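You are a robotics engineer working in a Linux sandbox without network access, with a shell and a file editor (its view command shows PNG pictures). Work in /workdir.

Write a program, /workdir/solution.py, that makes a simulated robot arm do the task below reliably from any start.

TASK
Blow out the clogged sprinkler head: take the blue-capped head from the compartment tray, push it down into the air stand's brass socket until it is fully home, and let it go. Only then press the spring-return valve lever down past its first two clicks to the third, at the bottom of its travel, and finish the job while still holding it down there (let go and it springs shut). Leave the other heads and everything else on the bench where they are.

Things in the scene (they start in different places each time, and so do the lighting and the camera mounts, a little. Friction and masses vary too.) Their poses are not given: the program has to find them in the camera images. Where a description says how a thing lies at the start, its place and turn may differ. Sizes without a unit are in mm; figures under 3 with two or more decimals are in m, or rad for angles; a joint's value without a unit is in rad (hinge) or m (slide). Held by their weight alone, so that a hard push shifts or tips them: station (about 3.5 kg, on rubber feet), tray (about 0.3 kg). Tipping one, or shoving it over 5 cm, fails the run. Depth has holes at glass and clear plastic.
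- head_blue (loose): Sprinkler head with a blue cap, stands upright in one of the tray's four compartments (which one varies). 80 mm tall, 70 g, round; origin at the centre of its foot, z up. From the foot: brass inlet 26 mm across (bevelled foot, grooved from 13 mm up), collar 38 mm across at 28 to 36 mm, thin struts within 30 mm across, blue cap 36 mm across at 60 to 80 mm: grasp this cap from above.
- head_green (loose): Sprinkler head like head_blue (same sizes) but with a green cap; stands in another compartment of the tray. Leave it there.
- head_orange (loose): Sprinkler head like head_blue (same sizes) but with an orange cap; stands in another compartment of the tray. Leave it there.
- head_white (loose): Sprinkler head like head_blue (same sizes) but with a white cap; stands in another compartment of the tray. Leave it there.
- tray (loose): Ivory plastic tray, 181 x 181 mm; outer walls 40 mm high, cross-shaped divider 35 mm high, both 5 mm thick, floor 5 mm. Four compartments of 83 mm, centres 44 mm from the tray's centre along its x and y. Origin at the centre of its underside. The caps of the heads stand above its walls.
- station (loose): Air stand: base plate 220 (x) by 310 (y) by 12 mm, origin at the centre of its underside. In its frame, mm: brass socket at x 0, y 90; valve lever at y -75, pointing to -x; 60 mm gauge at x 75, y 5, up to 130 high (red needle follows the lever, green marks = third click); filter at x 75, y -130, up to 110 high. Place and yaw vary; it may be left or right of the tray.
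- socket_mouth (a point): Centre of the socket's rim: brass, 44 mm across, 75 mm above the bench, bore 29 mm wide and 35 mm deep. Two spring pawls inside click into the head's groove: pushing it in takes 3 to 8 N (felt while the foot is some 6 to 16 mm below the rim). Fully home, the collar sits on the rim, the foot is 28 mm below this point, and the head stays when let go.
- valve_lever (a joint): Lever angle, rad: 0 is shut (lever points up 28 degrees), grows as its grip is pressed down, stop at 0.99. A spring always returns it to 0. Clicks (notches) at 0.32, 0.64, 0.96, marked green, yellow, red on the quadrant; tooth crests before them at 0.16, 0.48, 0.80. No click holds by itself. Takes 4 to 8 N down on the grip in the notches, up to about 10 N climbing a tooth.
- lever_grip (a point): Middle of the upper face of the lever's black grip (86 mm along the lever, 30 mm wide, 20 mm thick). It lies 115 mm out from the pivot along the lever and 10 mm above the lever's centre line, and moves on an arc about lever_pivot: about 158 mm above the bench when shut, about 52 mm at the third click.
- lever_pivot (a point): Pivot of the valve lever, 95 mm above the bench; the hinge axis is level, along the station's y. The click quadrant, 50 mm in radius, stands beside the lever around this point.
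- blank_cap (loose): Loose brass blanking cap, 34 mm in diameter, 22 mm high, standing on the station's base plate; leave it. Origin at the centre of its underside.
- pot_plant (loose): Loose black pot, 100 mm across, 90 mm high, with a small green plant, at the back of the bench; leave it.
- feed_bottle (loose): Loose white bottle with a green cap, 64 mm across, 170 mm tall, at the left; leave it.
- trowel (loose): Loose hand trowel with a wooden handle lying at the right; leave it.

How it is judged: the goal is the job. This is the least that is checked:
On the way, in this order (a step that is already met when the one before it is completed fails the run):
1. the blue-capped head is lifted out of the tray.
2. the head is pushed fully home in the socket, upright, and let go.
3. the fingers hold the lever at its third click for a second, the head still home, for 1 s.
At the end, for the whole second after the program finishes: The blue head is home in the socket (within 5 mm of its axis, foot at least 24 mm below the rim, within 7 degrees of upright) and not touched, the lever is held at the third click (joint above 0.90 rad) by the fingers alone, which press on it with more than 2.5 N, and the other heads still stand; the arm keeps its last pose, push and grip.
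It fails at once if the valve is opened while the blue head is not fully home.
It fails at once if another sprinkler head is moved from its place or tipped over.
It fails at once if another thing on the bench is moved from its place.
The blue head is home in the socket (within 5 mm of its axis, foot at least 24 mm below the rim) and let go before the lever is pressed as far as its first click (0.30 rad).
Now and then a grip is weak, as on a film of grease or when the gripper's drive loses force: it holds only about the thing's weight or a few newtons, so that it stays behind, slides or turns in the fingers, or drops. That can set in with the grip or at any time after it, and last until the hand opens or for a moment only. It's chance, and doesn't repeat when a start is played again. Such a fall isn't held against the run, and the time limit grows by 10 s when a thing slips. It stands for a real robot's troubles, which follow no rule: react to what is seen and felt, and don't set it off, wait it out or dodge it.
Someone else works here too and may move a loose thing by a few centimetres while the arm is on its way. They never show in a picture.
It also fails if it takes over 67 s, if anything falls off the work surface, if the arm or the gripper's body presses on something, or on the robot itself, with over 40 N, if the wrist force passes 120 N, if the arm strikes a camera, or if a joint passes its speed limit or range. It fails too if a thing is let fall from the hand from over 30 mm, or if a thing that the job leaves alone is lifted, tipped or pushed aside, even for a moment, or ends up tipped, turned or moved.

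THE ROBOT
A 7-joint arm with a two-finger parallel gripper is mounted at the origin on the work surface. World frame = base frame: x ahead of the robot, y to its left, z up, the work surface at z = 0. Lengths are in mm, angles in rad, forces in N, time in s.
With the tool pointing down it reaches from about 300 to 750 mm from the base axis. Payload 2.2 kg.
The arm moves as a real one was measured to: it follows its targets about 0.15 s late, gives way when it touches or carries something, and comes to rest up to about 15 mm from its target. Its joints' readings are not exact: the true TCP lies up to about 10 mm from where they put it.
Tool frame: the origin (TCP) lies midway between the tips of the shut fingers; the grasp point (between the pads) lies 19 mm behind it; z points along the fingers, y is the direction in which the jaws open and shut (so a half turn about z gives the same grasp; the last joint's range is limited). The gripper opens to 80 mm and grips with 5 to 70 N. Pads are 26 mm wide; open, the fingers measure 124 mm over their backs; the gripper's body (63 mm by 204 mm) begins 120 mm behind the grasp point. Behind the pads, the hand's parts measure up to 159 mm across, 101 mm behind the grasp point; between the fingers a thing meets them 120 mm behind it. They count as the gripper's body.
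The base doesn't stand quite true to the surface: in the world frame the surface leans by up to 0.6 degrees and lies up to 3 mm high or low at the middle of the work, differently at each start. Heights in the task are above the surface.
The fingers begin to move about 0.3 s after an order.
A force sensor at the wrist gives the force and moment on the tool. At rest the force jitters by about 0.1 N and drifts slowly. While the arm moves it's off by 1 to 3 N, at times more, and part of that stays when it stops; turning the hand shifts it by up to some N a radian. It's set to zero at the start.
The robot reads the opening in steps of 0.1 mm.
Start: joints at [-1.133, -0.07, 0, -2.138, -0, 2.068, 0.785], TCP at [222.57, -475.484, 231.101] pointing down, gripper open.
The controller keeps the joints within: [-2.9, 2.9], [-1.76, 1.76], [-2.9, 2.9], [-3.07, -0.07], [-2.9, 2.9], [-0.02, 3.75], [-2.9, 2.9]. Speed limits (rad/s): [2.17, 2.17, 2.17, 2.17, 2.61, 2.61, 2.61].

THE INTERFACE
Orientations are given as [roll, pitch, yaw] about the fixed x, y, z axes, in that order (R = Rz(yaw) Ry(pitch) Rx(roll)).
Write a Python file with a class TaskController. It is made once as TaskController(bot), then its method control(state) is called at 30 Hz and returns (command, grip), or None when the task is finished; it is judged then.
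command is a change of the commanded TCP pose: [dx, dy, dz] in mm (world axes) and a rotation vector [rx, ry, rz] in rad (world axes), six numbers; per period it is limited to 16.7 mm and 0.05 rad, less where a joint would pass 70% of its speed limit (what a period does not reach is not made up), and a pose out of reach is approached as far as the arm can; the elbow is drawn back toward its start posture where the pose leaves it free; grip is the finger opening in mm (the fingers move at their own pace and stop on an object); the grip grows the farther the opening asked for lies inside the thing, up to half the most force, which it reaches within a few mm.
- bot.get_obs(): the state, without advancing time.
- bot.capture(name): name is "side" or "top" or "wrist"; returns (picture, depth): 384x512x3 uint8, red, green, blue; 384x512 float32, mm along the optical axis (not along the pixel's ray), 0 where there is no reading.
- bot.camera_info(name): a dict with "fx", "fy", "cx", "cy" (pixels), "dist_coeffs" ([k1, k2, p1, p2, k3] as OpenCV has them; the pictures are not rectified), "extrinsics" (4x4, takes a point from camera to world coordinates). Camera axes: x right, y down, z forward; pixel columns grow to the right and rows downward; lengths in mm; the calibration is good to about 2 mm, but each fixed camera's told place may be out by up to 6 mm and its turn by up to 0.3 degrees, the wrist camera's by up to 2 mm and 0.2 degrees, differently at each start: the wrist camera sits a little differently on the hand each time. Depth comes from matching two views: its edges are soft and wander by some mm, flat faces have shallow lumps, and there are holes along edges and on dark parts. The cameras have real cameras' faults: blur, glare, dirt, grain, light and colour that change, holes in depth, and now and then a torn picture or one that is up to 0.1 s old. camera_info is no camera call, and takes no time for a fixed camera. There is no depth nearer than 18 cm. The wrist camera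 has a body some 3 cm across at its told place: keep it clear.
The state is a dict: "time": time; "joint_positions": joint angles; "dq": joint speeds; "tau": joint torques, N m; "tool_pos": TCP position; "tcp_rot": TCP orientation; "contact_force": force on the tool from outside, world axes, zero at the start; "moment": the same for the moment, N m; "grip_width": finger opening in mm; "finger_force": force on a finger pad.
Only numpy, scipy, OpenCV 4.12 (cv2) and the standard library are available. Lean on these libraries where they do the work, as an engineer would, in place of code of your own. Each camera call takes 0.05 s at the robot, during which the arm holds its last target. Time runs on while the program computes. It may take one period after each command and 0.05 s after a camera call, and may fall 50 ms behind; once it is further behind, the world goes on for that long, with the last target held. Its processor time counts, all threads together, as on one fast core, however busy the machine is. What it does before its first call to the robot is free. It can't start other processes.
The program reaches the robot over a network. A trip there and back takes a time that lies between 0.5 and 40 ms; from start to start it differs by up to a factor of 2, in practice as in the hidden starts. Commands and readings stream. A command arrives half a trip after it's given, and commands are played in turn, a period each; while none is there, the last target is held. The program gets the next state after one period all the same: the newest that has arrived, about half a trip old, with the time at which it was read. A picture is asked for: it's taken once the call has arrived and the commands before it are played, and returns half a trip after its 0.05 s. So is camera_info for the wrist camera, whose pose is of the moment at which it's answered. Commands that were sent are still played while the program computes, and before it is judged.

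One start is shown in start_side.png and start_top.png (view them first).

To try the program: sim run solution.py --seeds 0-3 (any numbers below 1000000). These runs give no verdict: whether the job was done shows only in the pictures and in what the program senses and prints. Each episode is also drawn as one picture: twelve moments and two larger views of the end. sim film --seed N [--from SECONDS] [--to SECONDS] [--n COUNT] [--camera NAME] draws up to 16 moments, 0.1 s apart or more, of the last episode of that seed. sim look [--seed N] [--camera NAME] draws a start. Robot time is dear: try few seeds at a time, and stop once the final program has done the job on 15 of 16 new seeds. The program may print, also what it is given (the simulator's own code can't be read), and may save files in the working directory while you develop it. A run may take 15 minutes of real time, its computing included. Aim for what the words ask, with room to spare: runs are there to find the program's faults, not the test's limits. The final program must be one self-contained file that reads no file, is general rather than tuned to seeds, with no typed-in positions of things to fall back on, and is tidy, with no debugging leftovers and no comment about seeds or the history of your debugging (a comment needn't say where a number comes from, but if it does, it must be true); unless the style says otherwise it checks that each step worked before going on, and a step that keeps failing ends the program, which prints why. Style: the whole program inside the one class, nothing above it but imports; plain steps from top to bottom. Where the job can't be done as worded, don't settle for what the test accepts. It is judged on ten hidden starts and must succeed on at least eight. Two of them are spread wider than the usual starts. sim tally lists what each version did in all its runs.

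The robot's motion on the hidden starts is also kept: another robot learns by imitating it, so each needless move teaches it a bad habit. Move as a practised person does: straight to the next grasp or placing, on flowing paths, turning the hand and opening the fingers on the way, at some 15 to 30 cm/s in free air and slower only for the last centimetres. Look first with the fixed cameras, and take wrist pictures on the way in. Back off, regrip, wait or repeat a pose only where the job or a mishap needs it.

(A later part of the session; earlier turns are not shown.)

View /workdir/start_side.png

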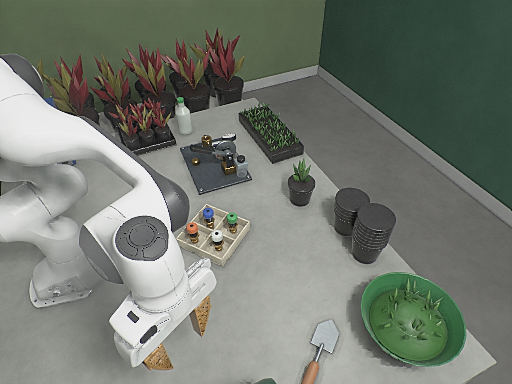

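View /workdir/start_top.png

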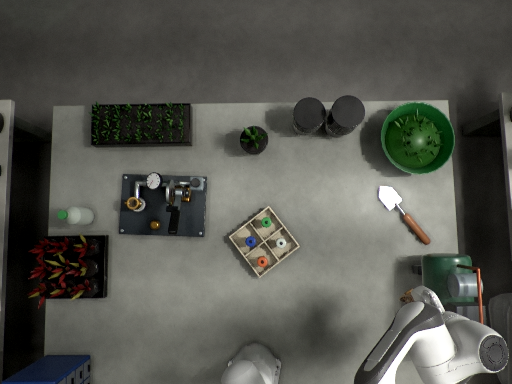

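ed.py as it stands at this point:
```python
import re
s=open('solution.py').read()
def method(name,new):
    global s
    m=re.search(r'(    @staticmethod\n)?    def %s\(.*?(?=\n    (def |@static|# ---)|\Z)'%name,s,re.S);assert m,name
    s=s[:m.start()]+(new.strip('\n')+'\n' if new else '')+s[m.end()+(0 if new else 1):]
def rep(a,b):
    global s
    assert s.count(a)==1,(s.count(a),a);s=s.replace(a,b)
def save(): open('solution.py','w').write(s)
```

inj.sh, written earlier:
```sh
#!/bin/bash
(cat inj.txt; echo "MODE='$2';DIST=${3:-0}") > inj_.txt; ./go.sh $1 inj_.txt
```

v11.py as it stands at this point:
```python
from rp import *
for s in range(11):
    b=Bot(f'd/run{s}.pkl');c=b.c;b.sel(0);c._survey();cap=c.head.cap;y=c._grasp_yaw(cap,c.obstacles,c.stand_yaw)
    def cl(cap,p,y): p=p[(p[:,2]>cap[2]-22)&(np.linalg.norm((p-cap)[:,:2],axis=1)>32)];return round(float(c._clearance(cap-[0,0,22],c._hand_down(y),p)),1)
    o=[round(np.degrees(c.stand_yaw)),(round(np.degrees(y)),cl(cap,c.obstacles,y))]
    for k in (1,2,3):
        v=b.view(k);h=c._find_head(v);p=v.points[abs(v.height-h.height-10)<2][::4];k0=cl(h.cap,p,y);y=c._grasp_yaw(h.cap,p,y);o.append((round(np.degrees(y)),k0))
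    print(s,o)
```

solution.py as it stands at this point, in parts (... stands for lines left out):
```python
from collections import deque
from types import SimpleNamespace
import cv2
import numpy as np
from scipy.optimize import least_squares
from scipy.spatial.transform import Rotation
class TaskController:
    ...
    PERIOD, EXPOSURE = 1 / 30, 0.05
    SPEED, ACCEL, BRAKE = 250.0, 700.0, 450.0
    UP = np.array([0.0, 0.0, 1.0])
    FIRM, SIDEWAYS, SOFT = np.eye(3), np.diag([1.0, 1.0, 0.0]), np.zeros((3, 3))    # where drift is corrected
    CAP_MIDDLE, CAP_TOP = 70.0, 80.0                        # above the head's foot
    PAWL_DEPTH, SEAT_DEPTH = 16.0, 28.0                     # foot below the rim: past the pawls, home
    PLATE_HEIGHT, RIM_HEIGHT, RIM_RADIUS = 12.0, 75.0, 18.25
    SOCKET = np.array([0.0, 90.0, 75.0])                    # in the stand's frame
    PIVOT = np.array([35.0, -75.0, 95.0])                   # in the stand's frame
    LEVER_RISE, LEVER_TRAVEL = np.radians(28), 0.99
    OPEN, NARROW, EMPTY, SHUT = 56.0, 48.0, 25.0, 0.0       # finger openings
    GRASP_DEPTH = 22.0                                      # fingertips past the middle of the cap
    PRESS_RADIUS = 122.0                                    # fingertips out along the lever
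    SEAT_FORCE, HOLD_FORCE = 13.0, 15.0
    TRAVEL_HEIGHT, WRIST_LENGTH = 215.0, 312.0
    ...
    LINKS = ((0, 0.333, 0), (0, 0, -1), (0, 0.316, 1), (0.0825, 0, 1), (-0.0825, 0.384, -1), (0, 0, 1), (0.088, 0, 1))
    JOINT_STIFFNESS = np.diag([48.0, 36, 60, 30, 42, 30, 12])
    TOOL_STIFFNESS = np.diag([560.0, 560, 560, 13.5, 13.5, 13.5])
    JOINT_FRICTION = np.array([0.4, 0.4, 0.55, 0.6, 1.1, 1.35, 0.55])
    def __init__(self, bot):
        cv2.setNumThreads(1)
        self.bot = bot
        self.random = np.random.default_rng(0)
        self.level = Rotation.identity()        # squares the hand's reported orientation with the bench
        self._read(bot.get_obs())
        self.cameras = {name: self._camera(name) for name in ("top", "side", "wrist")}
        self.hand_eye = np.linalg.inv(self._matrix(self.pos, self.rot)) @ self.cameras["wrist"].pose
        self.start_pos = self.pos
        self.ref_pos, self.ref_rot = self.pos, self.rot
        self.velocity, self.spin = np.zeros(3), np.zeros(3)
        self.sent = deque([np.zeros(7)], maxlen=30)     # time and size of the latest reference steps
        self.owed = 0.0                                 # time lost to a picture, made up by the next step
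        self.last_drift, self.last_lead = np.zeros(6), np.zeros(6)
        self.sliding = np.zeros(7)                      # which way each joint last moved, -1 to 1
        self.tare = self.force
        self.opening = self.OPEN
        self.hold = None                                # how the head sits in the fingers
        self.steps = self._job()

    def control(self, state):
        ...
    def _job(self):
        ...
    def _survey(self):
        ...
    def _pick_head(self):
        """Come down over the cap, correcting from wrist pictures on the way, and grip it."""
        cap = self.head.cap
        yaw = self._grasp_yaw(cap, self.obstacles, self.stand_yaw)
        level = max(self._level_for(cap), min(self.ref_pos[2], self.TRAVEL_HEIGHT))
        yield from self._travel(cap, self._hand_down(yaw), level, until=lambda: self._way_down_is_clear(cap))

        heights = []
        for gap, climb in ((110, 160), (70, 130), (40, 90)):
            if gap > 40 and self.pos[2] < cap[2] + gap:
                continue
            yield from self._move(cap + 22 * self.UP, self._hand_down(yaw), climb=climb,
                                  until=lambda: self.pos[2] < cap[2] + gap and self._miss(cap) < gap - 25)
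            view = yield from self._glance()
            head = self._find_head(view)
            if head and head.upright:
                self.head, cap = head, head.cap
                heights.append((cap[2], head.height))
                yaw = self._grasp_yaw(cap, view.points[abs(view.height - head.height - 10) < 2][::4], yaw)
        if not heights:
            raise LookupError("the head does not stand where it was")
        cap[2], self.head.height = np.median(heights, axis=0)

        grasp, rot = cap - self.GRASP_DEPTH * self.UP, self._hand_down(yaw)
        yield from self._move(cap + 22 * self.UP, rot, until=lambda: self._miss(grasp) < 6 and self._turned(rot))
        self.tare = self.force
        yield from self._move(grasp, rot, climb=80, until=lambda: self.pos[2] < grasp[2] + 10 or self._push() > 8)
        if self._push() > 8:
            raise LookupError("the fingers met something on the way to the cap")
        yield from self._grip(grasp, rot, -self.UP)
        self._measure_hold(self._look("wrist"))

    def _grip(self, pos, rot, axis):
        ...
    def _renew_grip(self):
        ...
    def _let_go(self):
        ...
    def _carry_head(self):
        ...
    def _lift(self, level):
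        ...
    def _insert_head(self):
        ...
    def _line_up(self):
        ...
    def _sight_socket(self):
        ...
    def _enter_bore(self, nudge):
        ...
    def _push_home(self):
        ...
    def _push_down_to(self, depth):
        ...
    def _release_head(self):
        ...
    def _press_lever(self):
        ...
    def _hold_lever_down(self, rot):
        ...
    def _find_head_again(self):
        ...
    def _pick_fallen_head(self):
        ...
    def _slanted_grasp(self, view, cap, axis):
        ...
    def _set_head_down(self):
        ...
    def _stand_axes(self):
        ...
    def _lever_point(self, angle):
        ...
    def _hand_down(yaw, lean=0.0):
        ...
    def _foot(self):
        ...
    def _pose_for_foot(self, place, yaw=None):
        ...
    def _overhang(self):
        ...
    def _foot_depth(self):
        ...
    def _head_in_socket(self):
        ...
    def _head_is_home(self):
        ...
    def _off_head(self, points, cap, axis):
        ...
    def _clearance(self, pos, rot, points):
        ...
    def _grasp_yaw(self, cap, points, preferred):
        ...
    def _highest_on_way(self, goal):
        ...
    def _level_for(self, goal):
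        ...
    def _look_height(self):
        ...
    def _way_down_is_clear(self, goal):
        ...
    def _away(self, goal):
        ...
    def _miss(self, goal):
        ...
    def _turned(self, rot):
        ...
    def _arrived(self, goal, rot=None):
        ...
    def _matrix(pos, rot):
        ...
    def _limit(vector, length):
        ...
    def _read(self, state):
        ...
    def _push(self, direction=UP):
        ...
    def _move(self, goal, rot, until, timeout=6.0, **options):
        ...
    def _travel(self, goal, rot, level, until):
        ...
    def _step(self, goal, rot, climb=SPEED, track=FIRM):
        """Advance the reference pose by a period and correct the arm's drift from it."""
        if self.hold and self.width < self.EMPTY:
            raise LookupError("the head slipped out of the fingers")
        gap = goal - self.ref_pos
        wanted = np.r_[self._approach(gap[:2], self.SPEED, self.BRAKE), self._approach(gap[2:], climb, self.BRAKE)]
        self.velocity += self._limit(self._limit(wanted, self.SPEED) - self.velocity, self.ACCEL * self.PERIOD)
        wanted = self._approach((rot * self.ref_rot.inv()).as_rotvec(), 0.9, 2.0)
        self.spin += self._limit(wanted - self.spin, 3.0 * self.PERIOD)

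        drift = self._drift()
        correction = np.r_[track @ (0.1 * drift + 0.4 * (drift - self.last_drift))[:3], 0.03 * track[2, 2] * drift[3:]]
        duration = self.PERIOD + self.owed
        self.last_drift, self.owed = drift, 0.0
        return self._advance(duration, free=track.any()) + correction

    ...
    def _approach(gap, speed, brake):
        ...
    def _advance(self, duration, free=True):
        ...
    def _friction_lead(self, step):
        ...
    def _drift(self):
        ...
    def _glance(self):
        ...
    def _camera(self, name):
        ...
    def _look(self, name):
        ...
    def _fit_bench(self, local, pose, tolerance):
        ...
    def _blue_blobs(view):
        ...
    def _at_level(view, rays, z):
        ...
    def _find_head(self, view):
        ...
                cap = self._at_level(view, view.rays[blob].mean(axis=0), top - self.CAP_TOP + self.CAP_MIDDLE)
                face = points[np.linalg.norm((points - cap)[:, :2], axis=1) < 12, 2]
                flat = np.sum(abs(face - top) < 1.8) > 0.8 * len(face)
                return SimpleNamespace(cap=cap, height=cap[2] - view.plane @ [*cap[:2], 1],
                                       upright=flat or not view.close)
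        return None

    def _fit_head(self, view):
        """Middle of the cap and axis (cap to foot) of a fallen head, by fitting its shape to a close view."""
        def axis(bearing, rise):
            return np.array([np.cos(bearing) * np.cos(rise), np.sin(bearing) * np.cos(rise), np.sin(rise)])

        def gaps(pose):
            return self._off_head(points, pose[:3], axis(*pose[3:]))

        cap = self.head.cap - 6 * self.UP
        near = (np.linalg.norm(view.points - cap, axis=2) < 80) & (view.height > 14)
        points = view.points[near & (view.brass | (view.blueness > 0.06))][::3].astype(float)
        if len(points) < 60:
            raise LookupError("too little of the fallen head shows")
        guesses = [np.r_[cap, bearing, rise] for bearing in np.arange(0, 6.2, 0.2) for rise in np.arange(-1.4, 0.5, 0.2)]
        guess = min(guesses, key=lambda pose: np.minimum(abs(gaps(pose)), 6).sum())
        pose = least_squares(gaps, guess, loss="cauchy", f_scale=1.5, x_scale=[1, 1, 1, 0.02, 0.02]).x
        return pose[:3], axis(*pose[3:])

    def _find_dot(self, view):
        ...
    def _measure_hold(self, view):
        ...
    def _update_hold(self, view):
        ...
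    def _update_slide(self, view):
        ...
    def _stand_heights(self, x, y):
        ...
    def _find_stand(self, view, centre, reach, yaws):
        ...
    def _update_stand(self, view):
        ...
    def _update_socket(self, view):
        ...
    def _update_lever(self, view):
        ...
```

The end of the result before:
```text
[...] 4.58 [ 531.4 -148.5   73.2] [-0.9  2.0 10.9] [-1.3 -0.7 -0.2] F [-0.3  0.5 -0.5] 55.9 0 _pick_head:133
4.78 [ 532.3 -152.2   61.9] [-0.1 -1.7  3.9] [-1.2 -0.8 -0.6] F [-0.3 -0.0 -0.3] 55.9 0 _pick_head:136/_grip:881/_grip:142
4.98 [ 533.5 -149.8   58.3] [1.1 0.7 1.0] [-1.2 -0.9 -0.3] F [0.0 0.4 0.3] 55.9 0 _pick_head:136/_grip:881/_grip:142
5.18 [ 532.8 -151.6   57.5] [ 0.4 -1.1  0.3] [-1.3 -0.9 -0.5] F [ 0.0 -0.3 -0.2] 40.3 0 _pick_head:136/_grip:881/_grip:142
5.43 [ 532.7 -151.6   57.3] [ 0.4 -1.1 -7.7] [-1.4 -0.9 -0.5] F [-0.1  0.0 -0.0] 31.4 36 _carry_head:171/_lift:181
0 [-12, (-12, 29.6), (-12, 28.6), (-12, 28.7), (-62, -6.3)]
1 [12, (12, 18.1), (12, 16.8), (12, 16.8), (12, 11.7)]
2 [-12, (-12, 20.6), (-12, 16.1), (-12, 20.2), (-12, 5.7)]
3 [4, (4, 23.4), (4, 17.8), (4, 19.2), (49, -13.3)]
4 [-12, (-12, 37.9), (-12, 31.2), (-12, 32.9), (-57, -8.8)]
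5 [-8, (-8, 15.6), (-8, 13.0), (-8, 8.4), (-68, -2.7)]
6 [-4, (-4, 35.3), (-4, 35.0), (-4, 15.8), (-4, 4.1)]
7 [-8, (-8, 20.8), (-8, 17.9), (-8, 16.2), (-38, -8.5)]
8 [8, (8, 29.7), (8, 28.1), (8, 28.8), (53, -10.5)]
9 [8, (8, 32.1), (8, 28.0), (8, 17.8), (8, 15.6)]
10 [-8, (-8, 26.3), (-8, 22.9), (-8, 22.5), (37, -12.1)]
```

```bash
cd /workdir; python3 tune.py "[dict(ff=.9,kr=.03,kp=k,ki=i,vz=40) for k in (0,.15,.4) for i in (.07,.1)]+[dict(ff=.9,kr=.05,kp=0,ki=.085,vz=40)]"; cat > e9.py <<'E'
from ed import *
rep('''                yaw = self._grasp_yaw(cap, view.points[abs(view.height - head.height - 10) < 2][::4], yaw)
''','''                yaw = self._grasp_yaw(cap, self._cap_tops(view), yaw)
''')
rep('''    def _fit_head(self, view):
''','''    def _cap_tops(self, view):
        """Points on flat faces level with the top of the blue cap: the caps around it."""
        level = abs(view.height - self.head.height - self.CAP_TOP + self.CAP_MIDDLE) < 2.5
        return view.points[cv2.morphologyEx(level.astype(np.uint8), cv2.MORPH_OPEN, np.ones((7, 7))) > 0][::4]

    def _fit_head(self, view):
''')
rep('''        correction = np.r_[track @ (0.1 * drift + 0.4 * (drift - self.last_drift))[:3], 0.03 * track[2, 2] * drift[3:]]
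        duration = self.PERIOD + self.owed
        self.last_drift, self.owed = drift, 0.0
''','''        correction = np.r_[0.09 * track @ drift[:3], 0.04 * track[2, 2] * drift[3:]]
        duration, self.owed = self.PERIOD + self.owed, 0.0
''')
rep("        self.last_drift, self.last_lead = np.zeros(6), np.zeros(6)\n","        self.last_lead = np.zeros(6)\n")
save()
E
python3 e9.py; sed -i 's/p=v.points\[abs(v.height-h.height-10)<2\]\[::4\]/c.head=h;p=c._cap_tops(v)/' v11.py; python3 v11.py; F="grep -v -e _stand -e _measure -e drawn"; ./inj.sh 1 turn -10| $F; cat solution.py
```

```text
0 [-12, (-12, 29.6), (-12, 29.2), (-12, 28.5), (-12, 30.3)]
1 [12, (12, 18.1), (12, 17.4), (12, 17.0), (12, 20.6)]
2 [-12, (-12, 20.6), (-12, 17.1), (-12, 48.6), (-12, 48.0)]
3 [4, (4, 23.4), (4, 17.7), (4, 18.4), (4, 18.2)]
4 [-12, (-12, 37.9), (-12, 31.4), (-12, 32.5), (-12, 30.1)]
5 [-8, (-8, 15.6), (-8, 12.8), (-8, 73.6), (-8, 72.9)]
6 [-4, (-4, 35.3), (-4, 35.0), (-4, 37.4), (-4, 36.8)]
7 [-8, (-8, 20.8), (-8, 19.0), (-8, 19.4), (-8, 35.8)]
8 [8, (8, 29.7), (8, 28.1), (8, 28.2), (8, 28.5)]
9 [8, (8, 32.1), (8, 28.3), (8, 27.4), (8, 26.7)]
10 [-8, (-8, 26.3), (-8, 24.0), (-8, 23.9), (-8, 24.0)]
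seed 1: ran (19.81 s, 0.27 s of it while the program computed)
  peaks (forces smoothed over 0.04 s; joint_speed as a share of its limit): {'wrist_N': 19.27, 'joint_speed': 0.37}
  printed:
    0.10 _find_head (([ 573.35, -155.7 ,   70.47]), 71.3, True)
    0.10 _grasp_yaw 12
    2.50 _find_head (([ 583.39, -167.75,   79.46]), 75.0, True)
    2.50 _grasp_yaw 12
    2.68 _find_head (([ 582.82, -167.73,   79.33]), 74.9, True)
    2.68 _grasp_yaw 12
    2.93 _find_head (([ 582.12, -167.31,   79.27]), 74.9, True)
    2.93 _grasp_yaw 12
    true turn -10.311244606445495
    7.81 _update_hold (([  6.4 ,  -2.74, -17.53]), -10.0)
    7.81 _update_socket (True, ([551.01, 379.75,  79.34]), ([619.55, 225.63,  99.34]))
    8.76 _update_hold (([  6.4 ,  -2.81, -18.86]), -10.0)
    8.76 _update_socket (False, ([551.01, 379.75,  79.34]), ([619.55, 225.63,  99.34]))
    9.30 _update_hold (([  6.4 ,  -2.32, -18.86]), -10.0)
    9.30 _update_socket (False, ([551.01, 379.75,  79.34]), ([619.55, 225.63,  99.34]))
    10.20 _update_hold (([  6.4 ,  -2.24, -17.53]), -10.0)
    10.20 _update_socket (True, ([547.04, 383.27,  80.87]), ([615.58, 229.15, 100.87]))
    11.96 _update_slide (False, ([  6.4 ,  -2.24, -17.53]), (27.3))
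    12.38 _update_slide (False, ([  6.4 ,  -2.24, -17.53]), (29.5))
    13.43 _find_head (([546.56, 383.53, 123.16]), 117.3, True)
    14.81 _update_lever (True, ([624.23, 227.32,  99.76]), ([513.68, 203.82,  54.7 ]))
    Done: the head is home and the lever is held at its stop.
    KEY 464.06 [511.84 204.56  51.01] [-8.31  0.43 15.22]
1 run
from collections import deque
from types import SimpleNamespace

import cv2
import numpy as np
from scipy.optimize import least_squares
from scipy.spatial.transform import Rotation


class TaskController:
    """Seats the blue sprinkler head in the air stand, then holds the valve lever down.

    The steps are generators that yield one command per period. A step raises LookupError
    when the head is not where it should be (it is then found and picked again), and
    RuntimeError when the job cannot go on. Units: mm, rad, N, s.
    """

    PERIOD, EXPOSURE = 1 / 30, 0.05
    SPEED, ACCEL, BRAKE = 250.0, 700.0, 450.0
    UP = np.array([0.0, 0.0, 1.0])
    FIRM, SIDEWAYS, SOFT = np.eye(3), np.diag([1.0, 1.0, 0.0]), np.zeros((3, 3))    # where drift is corrected

    CAP_MIDDLE, CAP_TOP = 70.0, 80.0                        # above the head's foot
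    PAWL_DEPTH, SEAT_DEPTH = 16.0, 28.0                     # foot below the rim: past the pawls, home
    PLATE_HEIGHT, RIM_HEIGHT, RIM_RADIUS = 12.0, 75.0, 18.25
    SOCKET = np.array([0.0, 90.0, 75.0])                    # in the stand's frame
    PIVOT = np.array([35.0, -75.0, 95.0])                   # in the stand's frame
    LEVER_RISE, LEVER_TRAVEL = np.radians(28), 0.99

    OPEN, NARROW, EMPTY, SHUT = 56.0, 48.0, 25.0, 0.0       # finger openings
    GRASP_DEPTH = 22.0                                      # fingertips past the middle of the cap
    PRESS_RADIUS = 122.0                                    # fingertips out along the lever
    SEAT_FORCE, HOLD_FORCE = 13.0, 15.0
    TRAVEL_HEIGHT, WRIST_LENGTH = 215.0, 312.0

    # The arm: links as (a, d, alpha) in m and quarter turns; stiffness and dry friction fitted to its motion, SI units.
    LINKS = ((0, 0.333, 0), (0, 0, -1), (0, 0.316, 1), (0.0825, 0, 1), (-0.0825, 0.384, -1), (0, 0, 1), (0.088, 0, 1))
    JOINT_STIFFNESS = np.diag([48.0, 36, 60, 30, 42, 30, 12])
    TOOL_STIFFNESS = np.diag([560.0, 560, 560, 13.5, 13.5, 13.5])
    JOINT_FRICTION = np.array([0.4, 0.4, 0.55, 0.6, 1.1, 1.35, 0.55])

    def __init__(self, bot):
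        cv2.setNumThreads(1)
        self.bot = bot
        self.random = np.random.default_rng(0)
        self.level = Rotation.identity()        # squares the hand's reported orientation with the bench
        self._read(bot.get_obs())
        self.cameras = {name: self._camera(name) for name in ("top", "side", "wrist")}
        self.hand_eye = np.linalg.inv(self._matrix(self.pos, self.rot)) @ self.cameras["wrist"].pose
        self.start_pos = self.pos
        self.ref_pos, self.ref_rot = self.pos, self.rot
        self.velocity, self.spin = np.zeros(3), np.zeros(3)
        self.sent = deque([np.zeros(7)], maxlen=30)     # time and size of the latest reference steps
        self.owed = 0.0                                 # time lost to a picture, made up by the next step
        self.last_lead = np.zeros(6)
        self.sliding = np.zeros(7)                      # which way each joint last moved, -1 to 1
        self.tare = self.force
        self.opening = self.OPEN
        self.hold = None                                # how the head sits in the fingers
        self.steps = self._job()

    def control(self, state):
        self._read(state)
        try:
            return next(self.steps), self.opening
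        except StopIteration:
            print("Done: the head is home and the lever is held at its stop.")
        except RuntimeError as reason:
            print(f"Gave up: {reason}.")
        return None

    # ---------------------------------------------------------------- the job

    def _job(self):
        self._survey()
        for _ in range(6):
            try:
                if self.head.upright:
                    yield from self._pick_head()
                    yield from self._carry_head()
                    yield from self._insert_head()
                    yield from self._release_head()
                else:
                    yield from self._pick_fallen_head()
                    yield from self._set_head_down()
                    yield from self._find_head_again()
            except LookupError as mishap:
                print(f"{self.time:.1f} s: {mishap}.")
                yield from self._find_head_again()
            if self._head_is_home():
                yield from self._press_lever()
                return
        raise RuntimeError("the head was not seated in six tries")

    def _survey(self):
        """Find the stand and the blue head with the top camera."""
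        for _ in range(5):
            view = self._look("top")
            self.head = self._find_head(view)
            stand = self._find_stand(view, view.eye[:2], (320, 500), np.radians(np.arange(-60, 61, 4)))
            if self.head and stand:
                self.stand_yaw, self.socket, self.pivot = stand
                apart = np.linalg.norm((view.points - self.head.cap)[..., :2], axis=2) > 36
                self.obstacles = view.points[apart & (view.height > 18) & (view.height < 200)]
                return
        raise RuntimeError("the top camera does not show both the stand and the blue head")

    def _pick_head(self):
        """Come down over the cap, correcting from wrist pictures on the way, and grip it."""
        cap = self.head.cap
        yaw = self._grasp_yaw(cap, self.obstacles, self.stand_yaw)
        level = max(self._level_for(cap), min(self.ref_pos[2], self.TRAVEL_HEIGHT))
        yield from self._travel(cap, self._hand_down(yaw), level, until=lambda: self._way_down_is_clear(cap))

        heights = []
        for gap, climb in ((110, 160), (70, 130), (40, 90)):
            if gap > 40 and self.pos[2] < cap[2] + gap:
                continue
            yield from self._move(cap + 22 * self.UP, self._hand_down(yaw), climb=climb,
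                                  until=lambda: self.pos[2] < cap[2] + gap and self._miss(cap) < gap - 25)
            view = yield from self._glance()
            head = self._find_head(view)
            if head and head.upright:
                self.head, cap = head, head.cap
                heights.append((cap[2], head.height))
                yaw = self._grasp_yaw(cap, self._cap_tops(view), yaw)
        if not heights:
            raise LookupError("the head does not stand where it was")
        cap[2], self.head.height = np.median(heights, axis=0)

        grasp, rot = cap - self.GRASP_DEPTH * self.UP, self._hand_down(yaw)
        yield from self._move(cap + 22 * self.UP, rot, until=lambda: self._miss(grasp) < 6 and self._turned(rot))
        self.tare = self.force
        yield from self._move(grasp, rot, climb=80, until=lambda: self.pos[2] < grasp[2] + 10 or self._push() > 8)
        if self._push() > 8:
            raise LookupError("the fingers met something on the way to the cap")
        yield from self._grip(grasp, rot, -self.UP)
        self._measure_hold(self._look("wrist"))

    def _grip(self, pos, rot, axis):
        """Shut the fingers on the cap, and note how the head (axis: cap to foot) sits between them."""
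        self.opening = self.SHUT
        yield from self._move(pos, rot, until=lambda: self.squeeze > 18 and self.width < 40, timeout=0.8)
        if self.width > self.EMPTY and self.squeeze < 10:
            yield from self._renew_grip()
        if not self.EMPTY < self.width < 42:
            raise LookupError("the fingers missed the cap")
        cap, axis = self.rot.inv().apply([self.head.cap - self.pos, axis])
        self.hold = SimpleNamespace(cap=cap * [1, 0, 1], turn=np.arctan2(axis[0], axis[2]), dot=None)

    def _renew_grip(self):
        """Part the fingers from the head and shut them again, too briefly for it to topple."""
        print(f"{self.time:.1f} s: the grip is weak, gripping again.")
        rest = self.pos
        for period in range(17):
            self.opening = self.OPEN if period < 3 else self.SHUT
            yield self._step(rest, self.ref_rot, track=self.SOFT)

    def _let_go(self):
        """Come to a stop, take the load off and open the fingers."""
        self.opening, self.hold = self.OPEN, None
        speed = np.linalg.norm(self.velocity)
        rest = self.ref_pos + self.velocity * speed / (2 * self.BRAKE) if speed > 100 else self.pos
        yield from self._move(rest, self.ref_rot, track=self.SOFT, until=lambda: self.width > 46)

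    def _carry_head(self):
        """Lift the head clear of the others and bring it over the socket."""
        if self._head_in_socket():
            return
        _, rot = self._pose_for_foot(self.socket)
        level = self._level_for(self.socket) + self._foot()[2]
        yield from self._lift(level)
        yield from self._travel(self.socket, rot, level, until=lambda: self._away(self.socket) < 70)
        yield from self._sight_socket()

    def _lift(self, level):
        """Rise straight until the fingertips are above where the cap was, so that a head left behind is not tipped."""
        clear = min(self.head.cap[2] + 14, level - 15)
        yield from self._move(np.r_[self.ref_pos[:2], level], self.ref_rot, climb=150, until=lambda: self.pos[2] > clear)

    def _insert_head(self):
        """Push the head into the socket; if its foot lands on the rim, lift it, look again and try beside."""
        entered = self._head_in_socket()
        for nudge in (0, 0, 4, -4, 8, -8):
            entered = entered or ((yield from self._line_up()) and (yield from self._enter_bore(nudge)))
            if entered and (yield from self._push_home()):
                return
            print(f"{self.time:.1f} s: the head did not go in.")
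            entered = False
            above, rot = self._pose_for_foot(self.socket + 32 * self.UP)
            yield from self._move(np.r_[self.ref_pos[:2], above[2]], rot, until=lambda: self._foot_depth() < -26)
            if self.hold.cap[2] < -self.GRASP_DEPTH - 6:
                yield from self._set_head_down()
                raise LookupError("the head slid up the fingers and was set down for a new grip")
        raise RuntimeError("the head does not go into the socket")

    def _line_up(self):
        """Come down toward the socket, correcting from wrist pictures; tells whether its rim was seen."""
        yield from self._move(*self._pose_for_foot(self.socket), climb=150, until=lambda: self._foot_depth() > -85)
        seen = False
        for gap, miss, climb in ((50, 14, np.clip(-self._foot_depth() - 15, 30, 70)), (28, 5, 55)):
            yield from self._move(*self._pose_for_foot(self.socket + 10 * self.UP), climb=climb,
                                  until=lambda: self._foot_depth() > -gap and self._miss(self.socket) < miss)
            seen |= yield from self._sight_socket()
        if seen:
            return True
        aside = self.socket + self._stand_axes().apply([-28, 0, 25])        # where the head does not hide the rim
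        yield from self._move(*self._pose_for_foot(aside), until=lambda: self._miss(aside) < 3, timeout=2.0)
        return (yield from self._sight_socket())

    def _sight_socket(self):
        """Check the held head and the socket in one wrist picture; tells whether the rim was seen."""
        view = yield from self._glance()
        self._update_hold(view)
        return self._update_socket(view) or (self._update_stand(view) and self._update_socket(view))

    def _enter_bore(self, nudge):
        """Lower the foot through the rim, steering it sideways until the bore guides it."""
        mouth = self.socket + self._stand_axes().apply([nudge, 0, 0])
        pos, rot = self._pose_for_foot(mouth)
        yield from self._move(pos + 3 * self.UP, rot, climb=40, timeout=2.0,
                              until=lambda: self._foot_depth() > -12 and self._miss(mouth) < 1.8)
< truncated lines 261-634 >
...amespace(rays=rays, pose=np.array(info["extrinsics"], float))

    def _look(self, name):
        """Take a picture. Per pixel: ray, world point and height over the bench (NaN without depth), colour masks."""
        picture, depth = self.bot.capture(name)
        depth = np.where(depth > 0, depth, np.nan)
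        time, pos, rot = self.time, self.pos, self.rot
        self._read(self.bot.get_obs())
        camera = self.cameras[name]
        local = camera.rays * depth[..., None]
        if name == "wrist":
            pos = self.pos + (pos - self.pos) * self.EXPOSURE / max(self.time - time, self.EXPOSURE)
            plane = self._fit_bench(local, self._matrix(pos, rot) @ self.hand_eye, 1.5)
            square = Rotation.from_rotvec([-plane[1], plane[0], 0])
            self.level, self.rot = square * self.level, square * self.rot
            pose, plane = self._matrix(pos, square * rot) @ self.hand_eye, np.array([0, 0, plane @ [*pos[:2], 1]])
        else:
            pose, plane = camera.pose, self._fit_bench(local, camera.pose, 4.0)
        points = cv2.transform(local, pose[:3])
        height = cv2.transform(points, np.array([[-plane[0], -plane[1], 1, -plane[2]]]))
        grey = np.median(picture[::6, ::6][abs(height[::6, ::6]) < 5], axis=0) + 1
        red, green, blue = cv2.split(cv2.blur(picture, (3, 3)) * (128 / grey).astype(np.float32))
        light = red + green + blue + 60
        return SimpleNamespace(close=name == "wrist", points=points, local=local, height=height, plane=plane,
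                               eye=pose[:3, 3], rays=cv2.transform(camera.rays, pose[:3, :3]),
                               blueness=(blue - np.maximum(red, green)) / light,
                               brass=np.minimum(red, green) - blue > 0.07 * light)

    def _fit_bench(self, local, pose, tolerance):
        """Plane z = a x + b y + c of the bench, by RANSAC."""
        points = local[::6, ::6].reshape(-1, 3) @ pose[:3, :3].T + pose[:3, 3]
        points = points[abs(points[:, 2]) < 60]
        if len(points) < 50:
            raise RuntimeError("the camera does not show the bench")
        terms, z = np.c_[points[:, :2], np.ones(len(points))], points[:, 2]
        picks = self.random.integers(len(z), size=(120, 3))
        planes = (np.linalg.pinv(terms[picks]) @ z[picks, None])[..., 0]
        votes = (abs(planes @ terms.T - z) < tolerance).sum(axis=1)
        plane = planes[np.argmax(votes * (np.hypot(planes[:, 0], planes[:, 1]) < 0.08))]
        for _ in range(2):
            inside = abs(terms @ plane - z) < 1.5 * tolerance
            plane = np.linalg.lstsq(terms[inside], z[inside], rcond=None)[0]
        if np.mean(abs(terms @ plane - z - self.PLATE_HEIGHT) < 2.5) > 0.05:    # it was the stand's plate
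            plane[2] -= self.PLATE_HEIGHT
        return plane

    @staticmethod
    def _blue_blobs(view):
        """Masks of the largest blue patches above the bench and the stand's plate, filled to their convex outlines."""
        blueness = np.where(view.height < 16, 0, view.blueness)
        blue = blueness > np.clip(0.45 * cv2.blur(blueness, (5, 5)).max(), 0.05, 0.11)
        outlines, _ = cv2.findContours(blue.astype(np.uint8), cv2.RETR_EXTERNAL, cv2.CHAIN_APPROX_SIMPLE)
        for outline in sorted(outlines, key=cv2.contourArea, reverse=True)[:12]:
            yield cv2.fillConvexPoly(np.zeros(blue.shape, np.uint8), cv2.convexHull(outline), 1) > 0

    @staticmethod
    def _at_level(view, rays, z):
        """Where rays of a view meet a level plane."""
        return view.eye + rays * ((z - view.eye[2]) / rays[..., 2:])

    def _find_head(self, view):
        """The middle of the blue cap, its height over the bench and whether the head is upright; or None."""
        for blob in self._blue_blobs(view):
            points = view.points[blob & (view.height > 16) & (view.height < 190)]
            if len(points) < max(25, blob.sum() / 3):
                continue
            if 10 < np.percentile(np.linalg.norm((points - points.mean(axis=0))[:, :2], axis=1), 80) < 22:
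                top = np.percentile(points[:, 2], 60)
                cap = self._at_level(view, view.rays[blob].mean(axis=0), top - self.CAP_TOP + self.CAP_MIDDLE)
                face = points[np.linalg.norm((points - cap)[:, :2], axis=1) < 12, 2]
                flat = np.sum(abs(face - top) < 1.8) > 0.8 * len(face)
                return SimpleNamespace(cap=cap, height=cap[2] - view.plane @ [*cap[:2], 1],
                                       upright=flat or not view.close)
        return None

    def _cap_tops(self, view):
        """Points on flat faces level with the top of the blue cap: the caps around it."""
        level = abs(view.height - self.head.height - self.CAP_TOP + self.CAP_MIDDLE) < 2.5
        return view.points[cv2.morphologyEx(level.astype(np.uint8), cv2.MORPH_OPEN, np.ones((7, 7))) > 0][::4]

    def _fit_head(self, view):
        """Middle of the cap and axis (cap to foot) of a fallen head, by fitting its shape to a close view."""
        def axis(bearing, rise):
            return np.array([np.cos(bearing) * np.cos(rise), np.sin(bearing) * np.cos(rise), np.sin(rise)])

        def gaps(pose):
            return self._off_head(points, pose[:3], axis(*pose[3:]))

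        cap = self.head.cap - 6 * self.UP
        near = (np.linalg.norm(view.points - cap, axis=2) < 80) & (view.height > 14)
        points = view.points[near & (view.brass | (view.blueness > 0.06))][::3].astype(float)
        if len(points) < 60:
            raise LookupError("too little of the fallen head shows")
        guesses = [np.r_[cap, bearing, rise] for bearing in np.arange(0, 6.2, 0.2) for rise in np.arange(-1.4, 0.5, 0.2)]
        guess = min(guesses, key=lambda pose: np.minimum(abs(gaps(pose)), 6).sum())
        pose = least_squares(gaps, guess, loss="cauchy", f_scale=1.5, x_scale=[1, 1, 1, 0.02, 0.02]).x
        return pose[:3], axis(*pose[3:])

    def _find_dot(self, view):
        """Pixel and radius of the dark dot on top of the cap between the fingers, or None."""
        eye, rays = self.hand_eye[:3, 3], cv2.transform(self.cameras["wrist"].rays, self.hand_eye[:3, :3])
        spot = eye[:2] + rays[..., :2] / rays[..., 2:] * (-32 - eye[2])
        left, top, width, height = cv2.boundingRect(cv2.inRange(spot, (-30, -6), (24, 6)))
        template = (np.hypot(*np.mgrid[-18:19, -18:19]) > 11.5).astype(np.float32)
        window = view.blueness[top - 18:top + height + 18, left - 18:left + width + 18]
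        _, match, _, (column, row) = cv2.minMaxLoc(cv2.matchTemplate(window, template, cv2.TM_CCOEFF_NORMED))
        if match < 0.55:
            return None
        spokes = cv2.warpPolar(view.blueness, (80, 48), (left + column, top + row), 20, cv2.INTER_LINEAR)
        edges = (np.diff(cv2.GaussianBlur(spokes, (9, 3), 0))[:, 28:72].argmax(axis=1) + 28.5) / 4
        return SimpleNamespace(pixel=(top + row, left + column), radius=np.median(edges + np.roll(edges, 24)) / 2)

    def _measure_hold(self, view):
        """Measure where the cap sits in the fingers, while the head still stands at a known height."""
        if dot := self._find_dot(view):
            rise = self.CAP_TOP - self.CAP_MIDDLE
            top = self._at_level(view, view.rays[dot.pixel], view.plane[2] + self.head.height + rise)
            self.hold.cap, self.hold.dot = self.rot.inv().apply(top - rise * self.UP - self.pos), dot

    def _update_hold(self, view):
        """Follow a head that has slid along the fingers (its dot moves) or turned in them (its outline moves)."""
        dot = self._find_dot(view)
        if not dot:
            return
        eye, ray = self.hand_eye[:3, 3], self.hand_eye[:3, :3] @ self.cameras["wrist"].rays[dot.pixel]
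        turns = self.hold.turn + np.radians(np.r_[0, -30:31])
        axes = np.c_[np.sin(turns), 0 * turns, np.cos(turns)]
        rise = (self.CAP_TOP - self.CAP_MIDDLE) * axes
        caps = eye + ray * (self.hold.cap[0] - rise[:, :1] - eye[0]) / ray[0] + rise

        best = 0
        points = cv2.transform(view.local, self.hand_eye[:3]) - caps[0].astype(np.float32)
        body = points[cv2.inRange(points, (-20, -6, 0), (60, 6, self.CAP_MIDDLE + 8)) > 0] + caps[0] - eye
        if len(body) > 50 and (self.pos + self.rot.apply(caps[0]))[2] - self.socket[2] > self.CAP_MIDDLE + 15:
            edges = np.array([caps + along * axes + radius * np.cross([0, 1, 0], axes) - eye
                              for along, radius in ((10, 17), (42, 17.5), (67, 13))])
            errors = abs((edges[..., 0] / edges[..., 2]).max(axis=0) - np.sort(body[:, 0] / body[:, 2])[-5])
            if errors[0] > 0.016:
                best = errors.argmin()
        self.hold = SimpleNamespace(cap=caps[best], turn=turns[best], dot=dot)

    def _update_slide(self, view):
        """Tell from the growth of the dot whether a push has driven the head up the fingers, and follow it."""
        dot = self._find_dot(view)
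        if not (dot and self.hold.dot):
            return False
        slide = (self.hold.cap[2] - self.hand_eye[2, 3]) * (1 - self.hold.dot.radius / dot.radius)
        if slide > 5:
            self.hold.cap, self.hold.dot = self.hold.cap - [0, 0, slide], dot
        return slide > 5

    def _stand_heights(self, x, y):
        """Coarse height map of the stand in its own frame: shut lever, quadrant, filter, gauge, socket, plate."""
        out = self.PIVOT[0] - x
        return np.select(
            [(abs(y + 75) < 15) & (out > -10) & (out < 138), (abs(y + 45) < 6) & (abs(out) < 45),
             np.hypot(x - 75, y + 130) < 24, np.hypot(x - 75, y - 5) < 30, np.hypot(x, y - 90) < 23,
             (abs(x) < 110) & (abs(y) < 155)],
            [106 + out * np.tan(self.LEVER_RISE), 130, 100, 122, 65, self.PLATE_HEIGHT])

    def _find_stand(self, view, centre, reach, yaws):
        """Match the stand's height map within reach (x, y) of a centre: its yaw, socket and pivot, or None."""
        cell, half = 5, 41
        size = np.array(reach) // cell + half
        seen = abs(view.height - 85) < 105
        index = np.rint((view.points[seen][:, :2] - centre) / cell).astype(int) + size
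        inside = ((index >= 0) & (index <= 2 * size)).all(axis=1)
        grid = np.full(2 * size + 1, -1, np.float32)
        np.maximum.at(grid, tuple(index[inside].T), np.sqrt(np.maximum(view.height[seen][inside], 0)))
        known = (grid >= 0).astype(np.float32)
        grid *= known
        ahead, left = np.mgrid[-half:half + 1, -half:half + 1] * cell
        fits = []
        for yaw in yaws:
            x, y = np.cos(yaw) * ahead + np.sin(yaw) * left, np.cos(yaw) * left - np.sin(yaw) * ahead
            mask = ((abs(x) < 122) & (abs(y) < 165)).astype(np.float32)
            model = np.sqrt(self._stand_heights(x, y)).astype(np.float32)
            squares, products, expected, cells = (
                cv2.matchTemplate(image, template, cv2.TM_CCORR)
                for image, template in ((grid ** 2, mask), (grid, model), (known, model ** 2), (known, mask)))
            cost, _, (column, row), _ = cv2.minMaxLoc((squares - 2 * products + expected + 2000) / (cells + 1))
            fits.append((cost, yaw, row, column))
        cost, yaw, row, column = min(fits)
        if cost > 10:
            return None
        xy = centre + cell * (np.array([row, column]) + half - size)
        origin = np.r_[xy, view.plane @ [*xy, 1]]
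        return yaw, *(origin + Rotation.from_euler("z", yaw).apply([self.SOCKET, self.PIVOT]))

    def _update_stand(self, view):
        """Look for the stand near its last place, and follow it if it has moved; tells whether it has."""
        origin = self.socket - self._stand_axes().apply(self.SOCKET)
        stand = self._find_stand(view, origin[:2], (70, 70), self.stand_yaw + np.radians(np.arange(-16, 17, 4)))
        if not stand or np.linalg.norm(np.subtract(stand[1:], [self.socket, self.pivot]), axis=1).max() < 12:
            return False
        self.stand_yaw, self.socket, self.pivot = stand
        return True

    def _update_socket(self, view):
        """Fit a circle to what shows of the socket's rim."""
        at_rim = abs(view.height - self.RIM_HEIGHT) < 2.5
        points = view.points[at_rim].astype(float)
        points = points[np.linalg.norm((points - self.socket)[:, :2], axis=1) < 65]
        if len(points) < 150:
            return False
        centre = np.median(points[:, :2], axis=0)
        for reach in (36, 24):
            rim = points[np.linalg.norm(points[:, :2] - centre, axis=1) < reach]
            if len(rim) < 150:
                return False
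            fit = least_squares(lambda c: np.linalg.norm(rim[:, :2] - c, axis=1) - self.RIM_RADIUS, centre,
                                loss="soft_l1", f_scale=3)
            centre = fit.x
        if np.mean(abs(fit.fun) < 5) < 0.85 or np.ptp(rim, axis=0).max() < 36:
            return False
        socket = np.r_[centre, np.median(rim[:, 2])]
        self.socket, self.pivot = socket, self.pivot + socket - self.socket
        return True

    def _update_lever(self, view):
        """Correct the pivot's place from the upper face of the shut lever's grip."""
        axes = self._stand_axes() * Rotation.from_euler("y", self.LEVER_RISE)
        pivot = np.r_[self.pivot[:2], view.plane[2] + self.PIVOT[2]]
        points = axes.inv().apply(view.points[abs(view.height - 152) < 7] - pivot)
        points = points[(abs(points[:, 1]) < 28) & (abs(points[:, 2] - 10) < 7)]
        if len(points) < 150:
            return False
        right, left = np.percentile(points[:, 1], [3, 97])
        if not 24 < left - right < 34:
            return False
        ahead = (np.median(points[:, 2]) - 10) / np.sin(self.LEVER_RISE)
        self.pivot = pivot + self._stand_axes().apply([ahead, (left + right) / 2, 0])
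        return True
multiprocessing.pool.RemoteTraceback: 
"""
Traceback (most recent call last):
  File "/workdir/tune.py", line 32, in trial
    for u in job(): a.cmd(u);c._read(a.state());W.append(np.linalg.norm(c.d[:3]))
             ~~~^^
  File "/workdir/tune.py", line 28, in job
    yield from c._move(p0+[0,0,150],rot,until=lambda:c.ref_pos[2]>127)
  File "/workdir/solution.py", line 521, in _move
    yield self._step(goal, rot, **options)
          ~~~~~~~~~~^^^^^^^^^^^^^^^^^^^^^^
  File "/workdir/tune.py", line 13, in _step
    c=B._step(s,*a,track=B.SOFT,**k);o=s.o;d=s._drift();d[:3]+=np.cross(d[3:],[0,0,-48]);s.d=d
  File "/workdir/solution.py", line 544, in _step
    return self._advance(duration, free=track.any()) + correction
           ~~~~~~~~~~~~~^^^^^^^^^^^^^^^^^^^^^^^^^^^^
  File "/workdir/solution.py", line 558, in _advance
    lead = self._friction_lead(step) if free else self.last_lead
                                                  ^^^^^^^^^^^^^^
AttributeError: 'C' object has no attribute 'last_lead'
"""

The above exception was the direct cause of the following exception:

Traceback (most recent call last):
  File "/workdir/tune.py", line 38, in <module>
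    R=np.array(p.map(trial,[({**base,**o},i) for i in range(32)]));print(o,'miss mean %.2f max %.2f'%(R[:,0].mean(),R[:,0].max()),R[:,1:].mean(0),flush=True)
               ~~~~~^^^^^^^^^^^^^^^^^^^^^^^^^^^^^^^^^^^^^^^^^^^^^
AttributeError: 'C' object has no attribute 'last_lead'
```

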